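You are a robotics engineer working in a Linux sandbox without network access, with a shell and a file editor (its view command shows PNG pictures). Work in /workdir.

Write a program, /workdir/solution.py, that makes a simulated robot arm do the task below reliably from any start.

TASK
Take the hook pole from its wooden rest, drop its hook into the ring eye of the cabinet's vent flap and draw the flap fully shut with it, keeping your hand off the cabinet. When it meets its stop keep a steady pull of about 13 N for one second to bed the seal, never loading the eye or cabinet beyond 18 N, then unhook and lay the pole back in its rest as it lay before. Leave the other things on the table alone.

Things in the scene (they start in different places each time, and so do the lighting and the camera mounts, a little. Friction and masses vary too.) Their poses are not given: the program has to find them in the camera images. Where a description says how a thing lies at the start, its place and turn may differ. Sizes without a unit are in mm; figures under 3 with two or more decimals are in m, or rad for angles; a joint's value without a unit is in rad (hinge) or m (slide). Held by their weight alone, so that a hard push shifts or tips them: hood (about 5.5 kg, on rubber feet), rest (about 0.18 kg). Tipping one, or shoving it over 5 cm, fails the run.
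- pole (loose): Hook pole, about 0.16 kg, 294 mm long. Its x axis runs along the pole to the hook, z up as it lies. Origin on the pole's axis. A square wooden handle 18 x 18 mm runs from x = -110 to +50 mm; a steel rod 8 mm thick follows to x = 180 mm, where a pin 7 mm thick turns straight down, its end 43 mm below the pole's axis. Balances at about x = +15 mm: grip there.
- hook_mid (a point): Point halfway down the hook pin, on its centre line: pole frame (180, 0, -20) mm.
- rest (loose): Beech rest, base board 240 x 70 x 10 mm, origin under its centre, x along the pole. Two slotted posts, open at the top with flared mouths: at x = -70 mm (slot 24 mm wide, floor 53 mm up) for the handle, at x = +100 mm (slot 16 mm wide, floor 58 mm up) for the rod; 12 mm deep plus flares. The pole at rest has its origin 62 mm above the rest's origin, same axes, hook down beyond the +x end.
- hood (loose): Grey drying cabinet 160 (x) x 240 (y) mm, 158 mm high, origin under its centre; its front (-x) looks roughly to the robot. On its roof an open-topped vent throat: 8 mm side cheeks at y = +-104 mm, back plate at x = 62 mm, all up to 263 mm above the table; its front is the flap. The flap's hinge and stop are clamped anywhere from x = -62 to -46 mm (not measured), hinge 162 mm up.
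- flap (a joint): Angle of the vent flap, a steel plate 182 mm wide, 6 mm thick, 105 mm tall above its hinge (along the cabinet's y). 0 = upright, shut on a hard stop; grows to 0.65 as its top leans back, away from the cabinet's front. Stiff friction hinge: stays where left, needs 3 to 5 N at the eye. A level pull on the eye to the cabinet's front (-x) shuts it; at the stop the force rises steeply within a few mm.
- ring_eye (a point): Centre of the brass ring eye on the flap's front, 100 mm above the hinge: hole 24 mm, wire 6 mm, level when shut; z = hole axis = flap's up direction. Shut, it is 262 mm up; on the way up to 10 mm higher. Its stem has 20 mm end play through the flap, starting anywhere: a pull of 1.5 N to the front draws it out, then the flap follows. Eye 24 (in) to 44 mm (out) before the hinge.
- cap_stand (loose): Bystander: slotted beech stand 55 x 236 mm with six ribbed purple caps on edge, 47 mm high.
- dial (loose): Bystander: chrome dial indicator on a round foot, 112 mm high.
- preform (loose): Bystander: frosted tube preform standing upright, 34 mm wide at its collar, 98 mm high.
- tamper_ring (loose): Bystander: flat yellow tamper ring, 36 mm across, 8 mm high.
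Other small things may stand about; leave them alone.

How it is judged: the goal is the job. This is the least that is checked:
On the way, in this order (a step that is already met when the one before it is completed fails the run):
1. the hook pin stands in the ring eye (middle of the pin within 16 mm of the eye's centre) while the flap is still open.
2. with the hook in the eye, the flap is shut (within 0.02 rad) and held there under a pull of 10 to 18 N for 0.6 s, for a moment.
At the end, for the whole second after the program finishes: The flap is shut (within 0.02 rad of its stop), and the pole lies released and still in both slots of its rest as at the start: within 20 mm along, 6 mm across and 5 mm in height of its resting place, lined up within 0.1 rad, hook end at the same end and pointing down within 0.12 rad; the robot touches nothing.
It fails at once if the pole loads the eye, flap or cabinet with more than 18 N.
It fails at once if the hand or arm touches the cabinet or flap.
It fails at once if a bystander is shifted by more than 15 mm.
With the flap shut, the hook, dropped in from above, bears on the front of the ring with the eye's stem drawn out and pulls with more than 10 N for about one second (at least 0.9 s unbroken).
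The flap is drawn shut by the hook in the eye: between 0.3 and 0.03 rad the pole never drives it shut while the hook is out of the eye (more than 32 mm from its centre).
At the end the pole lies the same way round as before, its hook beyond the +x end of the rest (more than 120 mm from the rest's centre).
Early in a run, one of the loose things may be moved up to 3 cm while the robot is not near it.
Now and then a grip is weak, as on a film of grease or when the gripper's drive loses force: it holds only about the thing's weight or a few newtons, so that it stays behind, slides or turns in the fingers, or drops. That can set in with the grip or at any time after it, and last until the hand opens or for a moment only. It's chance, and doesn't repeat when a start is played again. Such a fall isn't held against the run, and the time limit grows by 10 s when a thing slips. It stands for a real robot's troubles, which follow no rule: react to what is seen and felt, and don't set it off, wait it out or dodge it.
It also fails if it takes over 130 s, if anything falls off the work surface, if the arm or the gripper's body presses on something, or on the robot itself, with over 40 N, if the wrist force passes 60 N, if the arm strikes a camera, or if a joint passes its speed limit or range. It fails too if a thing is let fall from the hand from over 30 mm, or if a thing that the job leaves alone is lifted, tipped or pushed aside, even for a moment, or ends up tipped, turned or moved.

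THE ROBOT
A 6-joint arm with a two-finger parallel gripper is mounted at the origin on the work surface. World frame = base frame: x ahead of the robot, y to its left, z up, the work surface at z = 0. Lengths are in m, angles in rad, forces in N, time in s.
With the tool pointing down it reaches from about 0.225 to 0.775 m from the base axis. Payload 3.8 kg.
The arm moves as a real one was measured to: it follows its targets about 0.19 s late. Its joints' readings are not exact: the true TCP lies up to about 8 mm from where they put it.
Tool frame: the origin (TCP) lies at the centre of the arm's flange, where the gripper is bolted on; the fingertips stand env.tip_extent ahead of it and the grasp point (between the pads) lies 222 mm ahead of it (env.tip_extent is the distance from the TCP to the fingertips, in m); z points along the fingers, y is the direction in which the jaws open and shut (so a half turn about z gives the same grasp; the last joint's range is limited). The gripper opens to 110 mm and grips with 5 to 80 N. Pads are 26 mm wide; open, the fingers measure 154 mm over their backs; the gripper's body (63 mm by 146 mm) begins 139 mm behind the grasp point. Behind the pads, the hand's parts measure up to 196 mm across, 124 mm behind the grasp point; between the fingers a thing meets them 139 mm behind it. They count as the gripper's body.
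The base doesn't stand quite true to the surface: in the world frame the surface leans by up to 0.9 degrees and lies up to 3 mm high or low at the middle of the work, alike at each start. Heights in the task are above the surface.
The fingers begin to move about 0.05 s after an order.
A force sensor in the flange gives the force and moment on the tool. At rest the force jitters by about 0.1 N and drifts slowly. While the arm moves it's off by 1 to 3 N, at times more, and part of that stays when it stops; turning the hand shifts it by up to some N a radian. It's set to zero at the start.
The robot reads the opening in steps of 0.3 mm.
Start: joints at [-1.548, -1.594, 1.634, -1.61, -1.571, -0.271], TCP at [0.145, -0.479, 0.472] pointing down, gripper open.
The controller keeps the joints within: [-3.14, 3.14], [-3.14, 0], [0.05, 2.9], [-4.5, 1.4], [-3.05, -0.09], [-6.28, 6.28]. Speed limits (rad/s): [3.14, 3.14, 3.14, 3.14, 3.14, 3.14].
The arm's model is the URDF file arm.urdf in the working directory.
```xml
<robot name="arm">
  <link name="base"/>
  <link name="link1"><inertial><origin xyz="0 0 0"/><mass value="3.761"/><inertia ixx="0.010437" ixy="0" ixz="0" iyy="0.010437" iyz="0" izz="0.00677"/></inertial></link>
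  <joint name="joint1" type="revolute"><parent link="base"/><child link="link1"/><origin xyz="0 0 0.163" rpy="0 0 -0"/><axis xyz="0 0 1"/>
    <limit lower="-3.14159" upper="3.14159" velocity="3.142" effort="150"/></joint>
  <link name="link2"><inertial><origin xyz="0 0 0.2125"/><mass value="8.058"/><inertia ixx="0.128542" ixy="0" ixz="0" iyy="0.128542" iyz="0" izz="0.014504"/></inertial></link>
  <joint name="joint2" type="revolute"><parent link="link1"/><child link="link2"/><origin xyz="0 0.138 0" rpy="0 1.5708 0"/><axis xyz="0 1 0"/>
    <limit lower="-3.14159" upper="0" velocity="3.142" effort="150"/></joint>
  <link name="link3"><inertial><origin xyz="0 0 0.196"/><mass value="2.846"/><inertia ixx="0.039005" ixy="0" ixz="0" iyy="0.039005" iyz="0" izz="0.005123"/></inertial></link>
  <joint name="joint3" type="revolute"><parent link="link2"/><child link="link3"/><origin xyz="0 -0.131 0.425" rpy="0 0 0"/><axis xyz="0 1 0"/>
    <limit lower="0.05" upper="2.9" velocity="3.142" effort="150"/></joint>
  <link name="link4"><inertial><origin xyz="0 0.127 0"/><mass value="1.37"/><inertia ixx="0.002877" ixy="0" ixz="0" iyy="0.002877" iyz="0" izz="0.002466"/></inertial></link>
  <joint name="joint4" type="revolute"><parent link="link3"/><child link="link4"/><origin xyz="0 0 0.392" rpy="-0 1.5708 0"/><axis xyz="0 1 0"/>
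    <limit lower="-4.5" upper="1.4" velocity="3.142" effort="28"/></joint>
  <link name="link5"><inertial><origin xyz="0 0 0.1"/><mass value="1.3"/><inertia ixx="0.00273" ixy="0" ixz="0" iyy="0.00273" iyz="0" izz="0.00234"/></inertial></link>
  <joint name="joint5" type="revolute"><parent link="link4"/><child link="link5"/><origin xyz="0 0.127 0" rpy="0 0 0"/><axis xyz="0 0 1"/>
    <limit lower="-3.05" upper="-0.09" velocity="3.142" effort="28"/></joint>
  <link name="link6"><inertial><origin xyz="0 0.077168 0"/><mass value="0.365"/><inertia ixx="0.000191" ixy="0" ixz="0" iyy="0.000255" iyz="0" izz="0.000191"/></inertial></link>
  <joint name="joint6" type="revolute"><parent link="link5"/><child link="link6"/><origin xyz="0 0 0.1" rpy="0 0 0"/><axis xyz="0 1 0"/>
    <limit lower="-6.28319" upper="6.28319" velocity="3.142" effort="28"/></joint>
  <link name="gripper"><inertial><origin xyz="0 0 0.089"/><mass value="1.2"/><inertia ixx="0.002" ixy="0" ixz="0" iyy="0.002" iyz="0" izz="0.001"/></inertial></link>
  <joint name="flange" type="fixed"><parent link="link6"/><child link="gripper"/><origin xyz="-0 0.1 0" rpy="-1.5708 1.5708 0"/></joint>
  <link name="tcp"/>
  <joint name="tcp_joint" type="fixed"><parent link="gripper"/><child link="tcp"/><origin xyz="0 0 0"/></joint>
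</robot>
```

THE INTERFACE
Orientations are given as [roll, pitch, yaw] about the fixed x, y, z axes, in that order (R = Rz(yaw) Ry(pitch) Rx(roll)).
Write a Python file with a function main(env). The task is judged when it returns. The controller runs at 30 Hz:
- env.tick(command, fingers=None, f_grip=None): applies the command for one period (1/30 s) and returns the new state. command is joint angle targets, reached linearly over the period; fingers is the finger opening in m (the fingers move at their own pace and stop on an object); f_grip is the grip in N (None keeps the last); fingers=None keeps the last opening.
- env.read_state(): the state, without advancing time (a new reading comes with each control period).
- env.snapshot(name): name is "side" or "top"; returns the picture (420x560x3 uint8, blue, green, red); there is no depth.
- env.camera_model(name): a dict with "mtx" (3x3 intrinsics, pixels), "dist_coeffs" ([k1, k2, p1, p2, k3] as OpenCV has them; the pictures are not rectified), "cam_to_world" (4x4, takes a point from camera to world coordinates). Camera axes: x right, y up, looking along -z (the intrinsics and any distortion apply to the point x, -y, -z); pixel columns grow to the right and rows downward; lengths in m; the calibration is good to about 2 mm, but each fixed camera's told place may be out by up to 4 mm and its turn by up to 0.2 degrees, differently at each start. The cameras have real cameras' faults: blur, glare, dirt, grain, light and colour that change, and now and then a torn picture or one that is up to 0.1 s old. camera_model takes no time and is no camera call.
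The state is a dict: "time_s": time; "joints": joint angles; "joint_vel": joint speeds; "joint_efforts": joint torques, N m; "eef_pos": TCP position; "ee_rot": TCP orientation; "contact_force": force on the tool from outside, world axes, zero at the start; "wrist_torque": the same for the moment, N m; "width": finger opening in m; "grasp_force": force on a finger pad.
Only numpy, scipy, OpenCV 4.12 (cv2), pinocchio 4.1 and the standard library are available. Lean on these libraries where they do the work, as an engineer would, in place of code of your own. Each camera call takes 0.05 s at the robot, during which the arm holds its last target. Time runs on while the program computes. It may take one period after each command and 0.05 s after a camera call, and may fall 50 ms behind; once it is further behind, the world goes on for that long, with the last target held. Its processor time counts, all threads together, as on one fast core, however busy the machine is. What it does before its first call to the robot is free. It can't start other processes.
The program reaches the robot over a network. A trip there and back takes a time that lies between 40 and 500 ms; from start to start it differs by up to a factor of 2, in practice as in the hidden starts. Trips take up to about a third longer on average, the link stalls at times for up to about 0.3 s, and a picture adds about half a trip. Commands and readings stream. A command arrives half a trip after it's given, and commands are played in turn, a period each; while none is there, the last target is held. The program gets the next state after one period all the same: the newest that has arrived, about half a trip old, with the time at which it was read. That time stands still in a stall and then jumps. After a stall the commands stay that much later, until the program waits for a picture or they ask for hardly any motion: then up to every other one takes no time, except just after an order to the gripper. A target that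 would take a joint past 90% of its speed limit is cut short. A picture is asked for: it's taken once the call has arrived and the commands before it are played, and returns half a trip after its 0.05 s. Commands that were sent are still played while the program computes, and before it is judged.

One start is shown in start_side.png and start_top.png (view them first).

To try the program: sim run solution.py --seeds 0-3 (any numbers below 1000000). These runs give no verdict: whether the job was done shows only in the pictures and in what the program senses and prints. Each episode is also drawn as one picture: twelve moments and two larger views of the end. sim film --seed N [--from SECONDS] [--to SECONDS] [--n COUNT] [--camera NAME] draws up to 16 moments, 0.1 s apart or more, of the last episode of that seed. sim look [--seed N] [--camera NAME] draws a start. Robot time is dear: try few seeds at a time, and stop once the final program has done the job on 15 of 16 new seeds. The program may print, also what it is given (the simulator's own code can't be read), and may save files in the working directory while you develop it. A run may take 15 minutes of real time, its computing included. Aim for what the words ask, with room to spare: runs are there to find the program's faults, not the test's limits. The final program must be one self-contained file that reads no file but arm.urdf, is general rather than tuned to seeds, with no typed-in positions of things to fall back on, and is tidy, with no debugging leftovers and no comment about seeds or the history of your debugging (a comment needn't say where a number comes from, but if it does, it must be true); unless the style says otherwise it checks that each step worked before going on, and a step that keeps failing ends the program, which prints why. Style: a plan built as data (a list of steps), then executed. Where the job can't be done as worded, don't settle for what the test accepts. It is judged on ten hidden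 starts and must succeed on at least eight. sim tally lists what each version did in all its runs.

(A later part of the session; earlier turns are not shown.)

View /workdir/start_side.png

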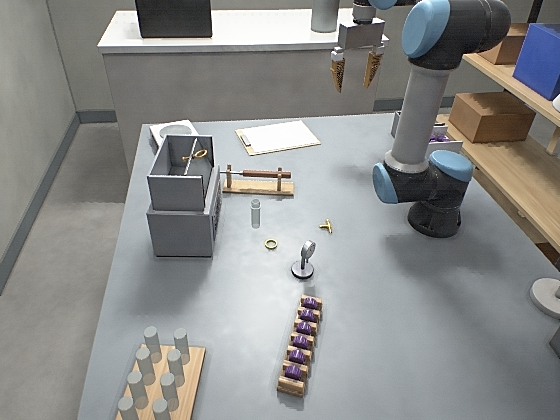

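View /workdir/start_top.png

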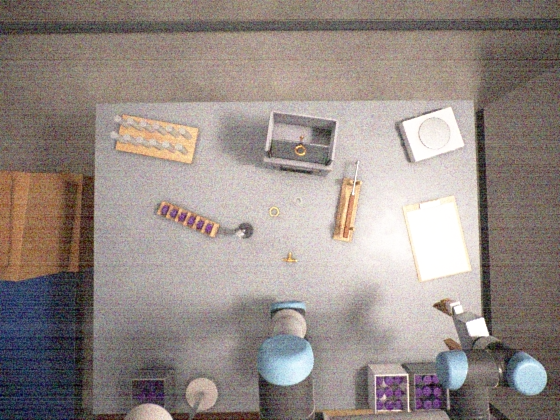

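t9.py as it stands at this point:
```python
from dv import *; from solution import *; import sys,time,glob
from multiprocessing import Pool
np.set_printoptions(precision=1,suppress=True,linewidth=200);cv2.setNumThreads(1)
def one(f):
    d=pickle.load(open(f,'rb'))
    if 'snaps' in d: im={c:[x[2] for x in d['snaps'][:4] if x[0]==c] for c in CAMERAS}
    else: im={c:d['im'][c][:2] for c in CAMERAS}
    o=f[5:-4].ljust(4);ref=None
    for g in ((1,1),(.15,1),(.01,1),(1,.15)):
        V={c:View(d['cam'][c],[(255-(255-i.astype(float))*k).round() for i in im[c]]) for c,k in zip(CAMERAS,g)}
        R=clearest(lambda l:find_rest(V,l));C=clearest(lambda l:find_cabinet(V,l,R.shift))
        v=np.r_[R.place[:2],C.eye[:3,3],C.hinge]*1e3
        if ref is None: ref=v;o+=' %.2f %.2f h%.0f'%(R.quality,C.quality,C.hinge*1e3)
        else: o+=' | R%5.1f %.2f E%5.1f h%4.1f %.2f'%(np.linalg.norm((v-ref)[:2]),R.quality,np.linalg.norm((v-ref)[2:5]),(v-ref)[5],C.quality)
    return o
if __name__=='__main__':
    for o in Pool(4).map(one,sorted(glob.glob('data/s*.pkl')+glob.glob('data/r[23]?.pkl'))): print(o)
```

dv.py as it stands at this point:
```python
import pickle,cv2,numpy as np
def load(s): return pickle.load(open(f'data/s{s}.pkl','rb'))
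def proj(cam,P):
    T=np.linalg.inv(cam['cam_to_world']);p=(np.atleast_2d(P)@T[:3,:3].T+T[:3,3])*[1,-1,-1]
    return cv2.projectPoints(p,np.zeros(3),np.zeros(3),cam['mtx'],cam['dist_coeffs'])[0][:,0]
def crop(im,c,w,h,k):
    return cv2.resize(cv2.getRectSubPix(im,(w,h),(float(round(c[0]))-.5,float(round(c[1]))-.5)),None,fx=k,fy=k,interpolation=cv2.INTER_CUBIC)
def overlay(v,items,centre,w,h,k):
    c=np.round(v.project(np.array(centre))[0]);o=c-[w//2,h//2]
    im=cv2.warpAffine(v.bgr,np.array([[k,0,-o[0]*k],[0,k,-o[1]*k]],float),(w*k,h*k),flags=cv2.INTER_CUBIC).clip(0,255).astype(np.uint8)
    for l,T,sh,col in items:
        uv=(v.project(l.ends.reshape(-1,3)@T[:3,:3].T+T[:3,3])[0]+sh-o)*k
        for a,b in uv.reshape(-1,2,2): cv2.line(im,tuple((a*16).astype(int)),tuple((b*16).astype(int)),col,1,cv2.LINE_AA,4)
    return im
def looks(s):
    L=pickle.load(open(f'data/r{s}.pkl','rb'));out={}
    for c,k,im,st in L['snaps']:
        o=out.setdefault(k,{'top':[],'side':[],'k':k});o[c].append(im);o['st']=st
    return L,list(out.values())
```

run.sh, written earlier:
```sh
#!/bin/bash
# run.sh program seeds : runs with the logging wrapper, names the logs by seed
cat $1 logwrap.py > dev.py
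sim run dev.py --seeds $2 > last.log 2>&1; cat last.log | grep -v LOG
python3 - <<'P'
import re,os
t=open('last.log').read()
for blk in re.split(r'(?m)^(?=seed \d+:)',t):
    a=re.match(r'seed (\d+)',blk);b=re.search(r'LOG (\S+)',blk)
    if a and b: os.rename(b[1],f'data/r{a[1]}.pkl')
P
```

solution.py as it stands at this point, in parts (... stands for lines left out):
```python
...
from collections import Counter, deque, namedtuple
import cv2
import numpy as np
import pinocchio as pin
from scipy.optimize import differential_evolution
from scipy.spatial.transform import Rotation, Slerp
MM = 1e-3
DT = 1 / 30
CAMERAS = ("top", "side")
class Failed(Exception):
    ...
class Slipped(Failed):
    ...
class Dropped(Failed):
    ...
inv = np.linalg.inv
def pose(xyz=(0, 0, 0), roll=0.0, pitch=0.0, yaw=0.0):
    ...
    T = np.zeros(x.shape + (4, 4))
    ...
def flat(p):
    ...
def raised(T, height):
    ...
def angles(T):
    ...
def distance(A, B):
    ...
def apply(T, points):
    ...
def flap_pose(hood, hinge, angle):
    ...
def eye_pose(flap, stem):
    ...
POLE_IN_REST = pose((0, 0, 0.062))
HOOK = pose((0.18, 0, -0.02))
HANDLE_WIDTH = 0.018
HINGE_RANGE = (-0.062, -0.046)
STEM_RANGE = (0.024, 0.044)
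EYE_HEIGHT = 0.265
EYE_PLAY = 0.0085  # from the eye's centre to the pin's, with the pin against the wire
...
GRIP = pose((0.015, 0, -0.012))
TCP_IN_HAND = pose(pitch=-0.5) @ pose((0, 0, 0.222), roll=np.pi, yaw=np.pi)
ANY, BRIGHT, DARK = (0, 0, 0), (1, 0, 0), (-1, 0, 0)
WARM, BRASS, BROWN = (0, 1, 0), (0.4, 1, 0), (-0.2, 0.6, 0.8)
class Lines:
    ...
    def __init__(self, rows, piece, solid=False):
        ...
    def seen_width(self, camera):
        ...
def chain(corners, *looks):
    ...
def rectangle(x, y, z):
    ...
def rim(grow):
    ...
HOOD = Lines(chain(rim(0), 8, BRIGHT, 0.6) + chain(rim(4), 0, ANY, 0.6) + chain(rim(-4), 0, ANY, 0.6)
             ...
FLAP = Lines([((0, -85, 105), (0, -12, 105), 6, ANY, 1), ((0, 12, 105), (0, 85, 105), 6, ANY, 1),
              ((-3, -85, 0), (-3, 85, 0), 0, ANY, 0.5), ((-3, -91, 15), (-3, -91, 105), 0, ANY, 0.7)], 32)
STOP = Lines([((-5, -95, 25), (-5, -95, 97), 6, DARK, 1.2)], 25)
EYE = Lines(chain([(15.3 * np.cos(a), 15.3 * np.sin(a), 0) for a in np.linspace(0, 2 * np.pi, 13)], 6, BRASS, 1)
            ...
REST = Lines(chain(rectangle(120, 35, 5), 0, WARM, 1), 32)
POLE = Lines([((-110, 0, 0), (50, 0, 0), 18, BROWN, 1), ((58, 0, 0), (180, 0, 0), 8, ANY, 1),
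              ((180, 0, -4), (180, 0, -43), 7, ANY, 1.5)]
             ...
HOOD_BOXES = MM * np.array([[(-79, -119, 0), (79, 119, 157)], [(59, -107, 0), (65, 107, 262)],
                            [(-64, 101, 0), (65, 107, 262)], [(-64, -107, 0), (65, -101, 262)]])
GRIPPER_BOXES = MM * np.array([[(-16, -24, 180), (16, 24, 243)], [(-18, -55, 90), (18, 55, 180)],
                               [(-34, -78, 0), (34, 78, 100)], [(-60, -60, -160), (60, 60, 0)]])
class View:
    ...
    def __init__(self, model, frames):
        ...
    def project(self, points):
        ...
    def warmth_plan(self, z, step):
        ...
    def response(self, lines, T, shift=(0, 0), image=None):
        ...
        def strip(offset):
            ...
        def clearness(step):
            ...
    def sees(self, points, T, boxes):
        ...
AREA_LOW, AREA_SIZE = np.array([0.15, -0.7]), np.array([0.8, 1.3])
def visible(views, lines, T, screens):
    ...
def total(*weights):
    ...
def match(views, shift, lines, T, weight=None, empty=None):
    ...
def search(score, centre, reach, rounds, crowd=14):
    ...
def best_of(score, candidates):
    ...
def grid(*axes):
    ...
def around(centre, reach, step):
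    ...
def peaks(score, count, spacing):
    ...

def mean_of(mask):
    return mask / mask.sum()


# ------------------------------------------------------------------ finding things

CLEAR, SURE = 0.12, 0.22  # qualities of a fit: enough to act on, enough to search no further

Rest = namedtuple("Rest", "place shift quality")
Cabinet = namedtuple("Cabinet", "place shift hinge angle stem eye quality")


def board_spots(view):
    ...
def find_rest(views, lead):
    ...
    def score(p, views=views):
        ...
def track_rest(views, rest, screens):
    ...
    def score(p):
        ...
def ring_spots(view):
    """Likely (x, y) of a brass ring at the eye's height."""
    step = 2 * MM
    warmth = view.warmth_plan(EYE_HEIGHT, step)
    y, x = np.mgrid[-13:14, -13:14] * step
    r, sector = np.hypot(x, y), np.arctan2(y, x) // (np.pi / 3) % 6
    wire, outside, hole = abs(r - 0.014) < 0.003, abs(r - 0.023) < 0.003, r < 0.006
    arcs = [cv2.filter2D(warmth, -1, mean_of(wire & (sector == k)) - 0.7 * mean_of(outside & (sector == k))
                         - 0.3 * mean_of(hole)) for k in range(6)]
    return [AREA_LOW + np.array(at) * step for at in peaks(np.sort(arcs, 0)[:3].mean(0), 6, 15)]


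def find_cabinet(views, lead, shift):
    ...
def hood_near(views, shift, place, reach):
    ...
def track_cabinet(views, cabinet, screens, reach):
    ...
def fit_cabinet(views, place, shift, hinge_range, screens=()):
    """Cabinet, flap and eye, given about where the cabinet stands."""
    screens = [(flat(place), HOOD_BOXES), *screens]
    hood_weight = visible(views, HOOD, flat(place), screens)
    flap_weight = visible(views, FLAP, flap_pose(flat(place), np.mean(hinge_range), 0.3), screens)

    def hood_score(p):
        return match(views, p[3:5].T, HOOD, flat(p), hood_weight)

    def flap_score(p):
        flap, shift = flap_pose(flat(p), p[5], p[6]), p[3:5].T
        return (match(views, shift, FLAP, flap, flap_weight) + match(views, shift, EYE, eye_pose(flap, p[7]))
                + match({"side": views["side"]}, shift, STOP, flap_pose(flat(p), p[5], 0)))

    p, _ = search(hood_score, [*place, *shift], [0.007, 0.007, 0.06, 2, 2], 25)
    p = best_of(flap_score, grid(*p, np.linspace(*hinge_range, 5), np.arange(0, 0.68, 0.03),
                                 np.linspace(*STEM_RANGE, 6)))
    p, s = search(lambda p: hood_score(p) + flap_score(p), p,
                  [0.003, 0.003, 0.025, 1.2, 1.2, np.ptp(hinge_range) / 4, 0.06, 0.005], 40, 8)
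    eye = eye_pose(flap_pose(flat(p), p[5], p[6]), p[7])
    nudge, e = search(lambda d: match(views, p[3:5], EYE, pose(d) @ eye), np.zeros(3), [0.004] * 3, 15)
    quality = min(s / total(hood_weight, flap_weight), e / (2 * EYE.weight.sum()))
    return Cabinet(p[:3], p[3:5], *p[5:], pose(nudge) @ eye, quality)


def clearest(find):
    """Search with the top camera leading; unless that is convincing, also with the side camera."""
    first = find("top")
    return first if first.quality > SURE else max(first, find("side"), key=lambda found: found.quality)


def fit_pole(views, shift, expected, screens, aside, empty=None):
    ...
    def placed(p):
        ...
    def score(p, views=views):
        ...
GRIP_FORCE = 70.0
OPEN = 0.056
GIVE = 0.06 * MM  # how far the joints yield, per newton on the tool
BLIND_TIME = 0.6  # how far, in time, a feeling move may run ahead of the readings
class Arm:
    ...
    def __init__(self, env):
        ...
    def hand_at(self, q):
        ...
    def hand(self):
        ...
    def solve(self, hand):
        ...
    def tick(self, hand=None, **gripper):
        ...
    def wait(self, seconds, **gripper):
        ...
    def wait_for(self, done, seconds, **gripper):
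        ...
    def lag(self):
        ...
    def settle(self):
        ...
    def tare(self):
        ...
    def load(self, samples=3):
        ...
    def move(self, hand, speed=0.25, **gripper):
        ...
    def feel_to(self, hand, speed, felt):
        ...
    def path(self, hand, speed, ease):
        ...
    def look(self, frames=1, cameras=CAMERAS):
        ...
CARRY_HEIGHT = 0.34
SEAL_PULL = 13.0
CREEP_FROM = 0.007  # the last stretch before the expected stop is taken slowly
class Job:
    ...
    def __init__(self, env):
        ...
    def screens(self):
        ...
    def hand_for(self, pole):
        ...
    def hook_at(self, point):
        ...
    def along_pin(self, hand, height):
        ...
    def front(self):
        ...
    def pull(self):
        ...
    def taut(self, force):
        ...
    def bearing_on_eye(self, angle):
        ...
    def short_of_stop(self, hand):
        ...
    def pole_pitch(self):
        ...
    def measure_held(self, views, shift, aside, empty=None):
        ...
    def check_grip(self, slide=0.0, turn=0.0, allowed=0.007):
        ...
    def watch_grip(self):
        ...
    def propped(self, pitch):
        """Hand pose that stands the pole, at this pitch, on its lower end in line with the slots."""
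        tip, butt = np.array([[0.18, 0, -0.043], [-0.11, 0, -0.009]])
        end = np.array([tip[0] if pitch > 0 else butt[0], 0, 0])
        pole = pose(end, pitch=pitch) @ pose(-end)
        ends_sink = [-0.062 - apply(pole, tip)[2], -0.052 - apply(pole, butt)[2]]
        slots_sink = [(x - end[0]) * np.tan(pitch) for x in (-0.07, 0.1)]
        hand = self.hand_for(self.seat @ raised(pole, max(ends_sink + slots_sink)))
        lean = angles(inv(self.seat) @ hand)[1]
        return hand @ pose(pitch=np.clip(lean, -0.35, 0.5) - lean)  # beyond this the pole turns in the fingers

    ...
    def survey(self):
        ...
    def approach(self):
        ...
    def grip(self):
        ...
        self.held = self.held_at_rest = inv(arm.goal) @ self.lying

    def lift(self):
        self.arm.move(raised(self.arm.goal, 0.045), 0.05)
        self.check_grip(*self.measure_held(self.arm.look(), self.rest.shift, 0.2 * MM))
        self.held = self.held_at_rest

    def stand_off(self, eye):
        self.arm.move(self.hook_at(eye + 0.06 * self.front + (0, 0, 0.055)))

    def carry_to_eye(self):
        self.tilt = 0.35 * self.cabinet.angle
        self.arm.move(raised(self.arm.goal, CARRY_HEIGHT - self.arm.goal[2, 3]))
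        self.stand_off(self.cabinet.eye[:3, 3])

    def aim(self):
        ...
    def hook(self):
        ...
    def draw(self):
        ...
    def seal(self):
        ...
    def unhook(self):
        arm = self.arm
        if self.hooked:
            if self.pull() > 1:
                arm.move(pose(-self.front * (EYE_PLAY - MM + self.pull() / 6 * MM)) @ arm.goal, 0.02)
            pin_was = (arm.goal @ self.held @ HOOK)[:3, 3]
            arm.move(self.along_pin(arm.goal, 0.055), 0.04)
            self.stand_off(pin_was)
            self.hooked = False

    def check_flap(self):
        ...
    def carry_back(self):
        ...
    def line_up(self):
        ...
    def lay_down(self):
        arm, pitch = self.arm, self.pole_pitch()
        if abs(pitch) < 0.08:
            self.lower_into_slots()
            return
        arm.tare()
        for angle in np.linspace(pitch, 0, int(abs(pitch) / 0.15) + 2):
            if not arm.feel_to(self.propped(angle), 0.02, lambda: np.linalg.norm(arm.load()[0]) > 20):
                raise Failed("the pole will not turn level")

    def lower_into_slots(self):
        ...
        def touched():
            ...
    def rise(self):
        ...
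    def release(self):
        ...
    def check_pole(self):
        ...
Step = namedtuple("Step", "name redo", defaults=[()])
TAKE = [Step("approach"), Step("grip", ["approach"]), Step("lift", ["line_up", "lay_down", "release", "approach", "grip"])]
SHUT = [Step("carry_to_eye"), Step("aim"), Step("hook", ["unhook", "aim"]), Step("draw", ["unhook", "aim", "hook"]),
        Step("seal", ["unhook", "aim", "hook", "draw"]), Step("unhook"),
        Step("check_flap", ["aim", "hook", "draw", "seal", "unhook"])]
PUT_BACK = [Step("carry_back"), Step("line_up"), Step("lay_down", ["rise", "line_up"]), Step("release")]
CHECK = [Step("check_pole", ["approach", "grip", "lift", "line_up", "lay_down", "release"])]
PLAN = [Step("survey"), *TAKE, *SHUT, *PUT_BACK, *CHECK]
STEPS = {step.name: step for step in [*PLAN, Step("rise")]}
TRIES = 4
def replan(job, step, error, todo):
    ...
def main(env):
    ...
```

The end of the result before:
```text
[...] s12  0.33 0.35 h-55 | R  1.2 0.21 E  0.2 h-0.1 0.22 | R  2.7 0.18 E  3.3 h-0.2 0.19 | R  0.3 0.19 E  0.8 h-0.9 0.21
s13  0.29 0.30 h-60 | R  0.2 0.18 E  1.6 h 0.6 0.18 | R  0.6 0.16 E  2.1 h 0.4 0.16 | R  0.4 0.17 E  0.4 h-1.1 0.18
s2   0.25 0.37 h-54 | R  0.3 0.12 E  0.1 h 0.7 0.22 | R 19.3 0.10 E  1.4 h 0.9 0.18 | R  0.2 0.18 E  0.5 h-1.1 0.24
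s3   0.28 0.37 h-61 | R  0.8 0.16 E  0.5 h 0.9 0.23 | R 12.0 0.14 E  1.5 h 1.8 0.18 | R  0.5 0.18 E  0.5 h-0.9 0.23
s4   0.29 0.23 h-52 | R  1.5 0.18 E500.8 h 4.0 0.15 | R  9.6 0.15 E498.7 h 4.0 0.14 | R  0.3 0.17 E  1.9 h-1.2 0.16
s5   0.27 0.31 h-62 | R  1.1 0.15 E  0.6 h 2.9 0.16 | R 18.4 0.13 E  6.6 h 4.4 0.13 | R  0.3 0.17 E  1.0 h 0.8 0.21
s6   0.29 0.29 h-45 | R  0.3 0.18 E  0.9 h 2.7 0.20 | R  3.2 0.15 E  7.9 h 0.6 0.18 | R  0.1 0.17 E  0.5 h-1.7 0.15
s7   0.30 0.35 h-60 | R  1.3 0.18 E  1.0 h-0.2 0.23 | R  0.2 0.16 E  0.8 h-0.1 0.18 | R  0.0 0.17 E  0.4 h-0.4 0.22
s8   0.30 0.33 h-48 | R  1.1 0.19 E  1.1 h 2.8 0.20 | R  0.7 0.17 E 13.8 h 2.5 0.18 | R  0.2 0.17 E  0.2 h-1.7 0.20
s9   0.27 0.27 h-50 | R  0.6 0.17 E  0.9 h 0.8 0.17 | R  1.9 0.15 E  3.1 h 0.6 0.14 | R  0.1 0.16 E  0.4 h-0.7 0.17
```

```bash
cd /workdir; python3 - <<'E'
s=open('solution.py').read()
def rep(a,b):
    global s
    assert s.count(a)==1,(s.count(a),a); s=s.replace(a,b)
rep('''    return [AREA_LOW + np.array(at) * step for at in peaks(np.sort(arcs, 0)[:3].mean(0), 6, 15)]''',
'''    score = np.sort(arcs, 0)[:3].mean(0)
    rows, columns = np.indices(score.shape) * step
    score[np.hypot(AREA_LOW[0] + columns, AREA_LOW[1] + rows) < 0.42] = -1  # too near the base to be hooked
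    return [AREA_LOW + np.array(at) * step for at in peaks(score, 6, 15)]''')
rep("quality = min(s / total(hood_weight, flap_weight), e","quality = min(hood_score(p[:, None])[0] / total(hood_weight), e")
rep("    p, s = search(lambda p: hood_score(p) + flap","    p, _ = search(lambda p: hood_score(p) + flap")
rep("CLEAR, SURE = 0.12,","CLEAR, SURE = 0.10,")
open('solution.py','w').write(s)
open('inj.py','w').write(s+'''
GRIP = pose((-0.03, 0, -0.012))
_c = Job.carry_to_eye
def carry(self):
    _c(self)
    if not getattr(self, "hurt", 0):
        self.hurt = 1
        self.arm.wait(1.0, f_grip=5)
        m0 = self.arm.state["wrist_torque"]
        for w in np.arange(0.0170, 0.0185, 0.00001):
            self.arm.tick(fingers=w)
            if self.arm.state["grasp_force"] < 3.6 or np.linalg.norm(self.arm.state["wrist_torque"] - m0) > 0.035: break
        print("  injected", self.arm.state["grasp_force"], w)
        self.arm.wait(1.0, fingers=0.0, f_grip=5)
Job.carry_to_eye = carry
''')
E
export OMP_NUM_THREADS=1 OPENBLAS_NUM_THREADS=1; python3 t9.py | awk '{print}' | grep -E "s4 |r30|r31|r35|s0|r33"; ./run.sh inj.py 40
```

```text
r30  0.28 0.26 h-52 | R  1.5 0.15 E  2.0 h 0.1 0.12 | R  4.7 0.13 E 13.8 h 1.0 0.06 | R  0.1 0.18 E  0.9 h 0.3 0.18
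r31  0.24 0.27 h-51 | R  2.0 0.14 E  0.4 h 0.3 0.16 | R  6.6 0.12 E 19.7 h-0.9 0.14 | R  0.1 0.14 E  0.3 h-0.6 0.16
r33  0.20 0.26 h-52 | R  0.9 0.08 E  0.2 h 1.4 0.14 | R  1.8 0.06 E  5.1 h-0.1 0.11 | R  0.1 0.15 E  0.3 h-0.9 0.16
r35  0.29 0.24 h-59 | R  1.3 0.18 E  0.3 h 0.1 0.12 | R  5.0 0.16 E  5.0 h 4.4 0.10 | R  0.5 0.16 E  0.5 h-0.5 0.16
s0   0.27 0.26 h-48 | R  0.3 0.15 E  0.3 h 0.1 0.16 | R  1.5 0.12 E  5.8 h-0.6 0.14 | R  0.0 0.17 E  0.4 h-0.9 0.15
s4   0.29 0.23 h-52 | R  1.5 0.18 E500.8 h 4.0 0.12 | R  9.6 0.15 E498.7 h 4.0 0.11 | R  0.3 0.17 E  1.9 h-1.2 0.16
seed 40: ran (104.49 s, 5.96 s of it while the program computed)
  peaks (forces smoothed over 0.04 s; joint_speed as a share of its limit): {'wrist_N': 13.21, 'joint_speed': 0.52}
  printed:
      0.0 s  survey
       [ 0.397 -0.315 -0.255] [-1.168  1.456] 0.28 [ 0.686  0.162 -0.333 -2.948  0.216 -0.052  0.433  0.038] 0.25
      1.6 s  approach
       [ 0.397 -0.315 -0.255] 0.26 [-1.3  0.8  2.1] [-0.    -0.015 -0.   ] 0.33
      5.8 s  grip
      touch 0.057 3.9 0.16
     10.9 s  lift
      held [-0.1 -0.  -1.3] [-0.    -0.001 -0.   ] 0.32
     13.1 s  carry_to_eye
      injected 3.5417770966887474 0.01772999999999997
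     21.3 s  aim
       [ 0.688  0.184 -0.336 -3.197  0.227 -0.052  0.434  0.038] 0.26 [ 1.4 21.4  0.1]
      held [ -7.2   2.5 -17. ] [-0.     0.619  0.008] 0.3
             failed: the grip has lost its force
     23.1 s  unhook
     23.1 s  carry_back
     27.1 s  line_up
      held [-7.9  0.5 -9.9] [-0.     0.617  0.   ] 0.33
      held [-0.7 -0.   0.8] [ 0.  0. -0.] 0.36
     31.4 s  lay_down
     42.0 s  release
     43.7 s  approach
       [ 0.397 -0.315 -0.255] 0.26 [ 3.7 -0.8  2.1] [-0.    -0.019 -0.001] 0.32
     45.6 s  grip
      touch 0.061 3.1 0.19
     50.9 s  lift
      held [-0.4  0.  -0.9] [ 0.     0.003 -0.   ] 0.32
     53.1 s  carry_to_eye
     57.0 s  aim
       [ 0.688  0.184 -0.337 -3.192  0.2   -0.052  0.432  0.038] 0.26 [-0.  -0.1 -0.2]
      held [-0.7 -2.2 -9.5] [-0.     0.008 -0.003] 0.33
     59.0 s  hook
     66.2 s  draw
      pull 2.0
      pull 4.1
      held [ 1.4 -0.  -0.2] [-0.    -0.005 -0.   ] 0.36
      pull 4.5
      held [ 0.3  0.  -0.1] [-0.    -0.002 -0.   ] 0.35
      pull 4.8
      held [-0.4 -0.  -0.1] [-0.     0.006  0.   ] 0.36
     73.2 s  seal
      stop at -0.0
      sealed (array([12.066, -3.721, -3.147]), array([-0.95 , -3.078,  0.09 ]))
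     84.4 s  unhook
     87.0 s  check_flap
       [ 0.688  0.183 -0.336 -2.982  0.281 -0.052 -0.001  0.043] 0.25
     88.3 s  carry_back
     91.7 s  line_up
      held [-0.1  0.1 -1.9] [ 0.     0.004 -0.   ] 0.37
     92.9 s  lay_down
      laid False [0. 0. 0.] (array([-0.584,  1.478,  6.053]), array([-0.031, -0.643,  0.097]))
     99.9 s  release
    101.6 s  check_pole
      end [ 1.2 -2.8 -2.7] [-0.    -0.001 -0.001] 0.32
    Done: the flap is shut and the pole is back in its rest.
seed 40 drawn, picture: /workdir/pics/film_37_40.png
1 run
```

```bash
cd /workdir; sim film --seed 40 --from 20 --to 45 --n 12 --camera side; cat > t10.py <<'E'
from dv import *; from solution import *
d=load(4);im={c:d['im'][c][:2] for c in CAMERAS}
V={c:View(d['cam'][c],[(255-(255-i.astype(float))*k).round() for i in im[c]]) for c,k in zip(CAMERAS,(.15,1))}
R=find_rest(V,'top')
for l in CAMERAS:
    C=find_cabinet(V,l,R.shift);print(l,C[:5],C.quality,np.round(ring_spots(V[l]),2).tolist())
E
python3 t10.py
```

```text
picture: /workdir/pics/part_0_40.png
top (array([ 0.71227996,  0.0092912 , -0.44661229]), array([-2.29829481,  1.87914996]), np.float64(-0.051750801909874314), np.float64(0.5813702372314369), np.float64(0.03668523874024683)) 0.10332340140095246 [[0.69, 0.02], [0.46, 0.03], [0.52, -0.22], [0.7, 0.3], [0.75, 0.29], [0.68, 0.38]]
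side (array([0.5960645 , 0.55205894, 1.39167058]), array([-1.08765907,  3.65907107]), np.float64(-0.047787341061112286), np.float64(0.3470387349497508), np.float64(0.025415161480696686)) 0.11692708185010851 [[0.58, 0.6], [0.59, 0.55], [0.6, 0.47], [0.54, 0.3], [0.59, 0.52], [0.45, 0.0]]
```

View /workdir/pics/part_0_40.png

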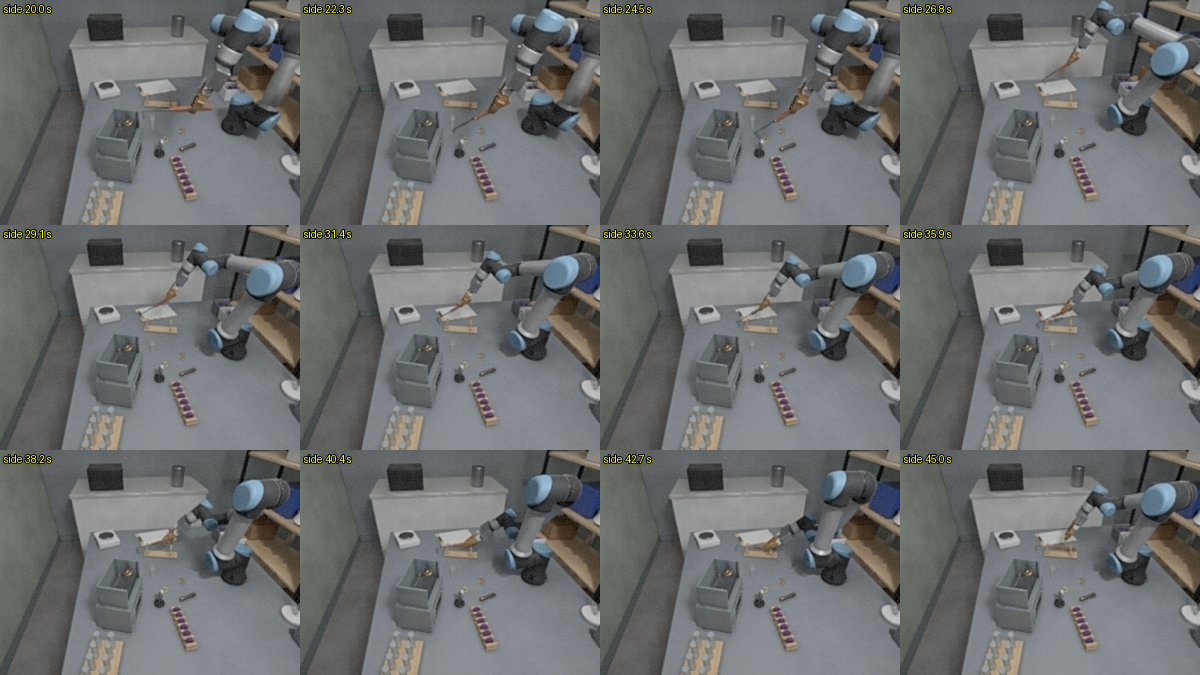

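```bash
cd /workdir; python3 - <<'E'
s=open('solution.py').read()
def rep(a,b):
    global s
    assert s.count(a)==1,(s.count(a),a); s=s.replace(a,b)
rep("np.clip(lean, -0.35, 0.5)","np.clip(lean, -0.15, 0.5)")
rep("0.02, lambda: np.linalg.norm(arm.load()[0]) > 20","0.025, lambda: np.linalg.norm(arm.load()[0]) > 25")
rep('''    return first if first.quality > SURE else max(first, find("side"), key=lambda found: found.quality)''',
'''    if first.quality > SURE:
        return first
    second = find("side")
    return second if second.quality > 1.3 * first.quality else first''')
rep('''    def stand_off(self, eye):
        self.arm.move(self.hook_at(eye + 0.06 * self.front + (0, 0, 0.055)))''','''    def stand_off(self, eye, gap):
        """Hold the hook above and in front of the eye, where both cameras see the two apart."""
        self.arm.move(self.hook_at(eye + gap * self.front + (0, 0, 0.055)))''')
rep("self.stand_off(self.cabinet.eye[:3, 3])","self.stand_off(self.cabinet.eye[:3, 3], 0.03 + 0.06 * self.cabinet.angle)")
rep("self.stand_off(pin_was)","self.stand_off(pin_was, 0.03)")
open('solution.py','w').write(s)
E
cat > t11.py <<'E'
from solution import *; import pickle,glob
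np.set_printoptions(precision=2,suppress=True,linewidth=200)
q0=np.array([-1.548,-1.594,1.634,-1.61,-1.571,-0.271])
class Env:
    def read_state(s): return {'joints':q0}
A=Arm(Env())
def clear(q):
    pin.framesForwardKinematics(A.model,A.data,q);o=A.data.oMi
    seg=lambda j,a,b:np.array([o[j].act(np.array(a)+t*(np.array(b)-a)) for t in np.linspace(0,1,12)])
    base=np.vstack([seg(1,(0,0,-.16),(0,0,.02)),seg(2,(0,-.1,0),(0,.02,0)),seg(2,(0,0,0),(0,0,.3))])
    wr=np.vstack([seg(4,(0,0,0),(0,.14,0)),seg(5,(0,0,0),(0,0,.11)),seg(6,(0,0,0),(0,.2,0))])
    return np.linalg.norm(base[:,None]-wr,axis=2).min()-.11,np.hypot(*o[6].translation[:2]),wr[:,2].min()
for f in sorted(glob.glob('data/r[2-4]?.pkl')):
    Q=np.array([t[0] for t in pickle.load(open(f,'rb'))['ticks']])[::10];c=np.array([clear(q) for q in Q]);print(f,c.min(0),Q[:,2].max().round(2))
def go(T):
    for P in A.path(T,.25,lambda u:u): A.q=A.solve(P);A.goal=P
    return np.array(clear(A.q)),A.q[2]
for x,y,yaw in ((.57,0,0),(.57,.05,.3),(.57,.1,.3),(.57,.24,.65),(.58,.0,-.45),(.58,.0,.5),(.78,.2,-.4)):
    A.q=q0.copy();A.goal=A.hand_at(q0);go(pose((.4,-.3,.34)))
    try: print(x,y,yaw,go(flat((x,y,yaw))@pose((-.062-.044-.03,0,.317),pitch=.15)@inv(HOOK)@GRIP))
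    except Failed as e: print(x,y,yaw,e)
for x,y,p in ((.36,-.19,0),(.36,-.19,-.15),(.4,-.12,0)):
    A.q=q0.copy();A.goal=A.hand_at(q0);print(x,y,p,go(pose((x,y,.062),yaw=-.2)@GRIP@pose(pitch=p)))
E
python3 t11.py
```

```text
data/r20.pkl [0.14 0.2  0.16] 2.47
data/r21.pkl [0.17 0.3  0.17] 2.36
data/r22.pkl [0.21 0.27 0.17] 2.17
data/r23.pkl [0.17 0.29 0.16] 2.34
data/r24.pkl [0.17 0.34 0.16] 2.34
data/r25.pkl [0.22 0.22 0.16] 2.14
data/r30.pkl [0.19 0.31 0.16] 2.29
data/r31.pkl [0.13 0.3  0.16] 2.48
data/r32.pkl [0.14 0.33 0.16] 2.44
data/r33.pkl [0.18 0.29 0.16] 2.32
data/r34.pkl [0.2  0.24 0.16] 2.24
data/r35.pkl [0.13 0.31 0.16] 2.49
data/r36.pkl [0.1  0.26 0.16] 2.56
data/r37.pkl [0.19 0.25 0.15] 2.27
data/r40.pkl [0.05 0.23 0.14] 2.73
0.57 0 0 (array([0.21, 0.16, 0.46]), np.float64(1.9207159405280987))
0.57 0.05 0.3 (array([0.22, 0.19, 0.46]), np.float64(1.86990348193235))
0.57 0.1 0.3 (array([0.22, 0.18, 0.46]), np.float64(1.8937578074618822))
0.57 0.24 0.65 (array([0.26, 0.25, 0.46]), np.float64(1.8591116617667856))
0.58 0.0 -0.45 (array([0.26, 0.28, 0.46]), np.float64(1.8769104913953454))
0.58 0.0 0.5 (array([0.27, 0.3 , 0.46]), np.float64(1.7638425985467174))
0.78 0.2 -0.4 (array([0.32, 0.54, 0.46]), np.float64(1.375310943710339))
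0.36 -0.19 0 (array([0.08, 0.28, 0.16]), np.float64(2.649297930175293))
0.36 -0.19 -0.15 (array([0.03, 0.24, 0.15]), np.float64(2.7761061268492453))
0.4 -0.12 0 (array([0.07, 0.28, 0.16]), np.float64(2.651983688029209))
```

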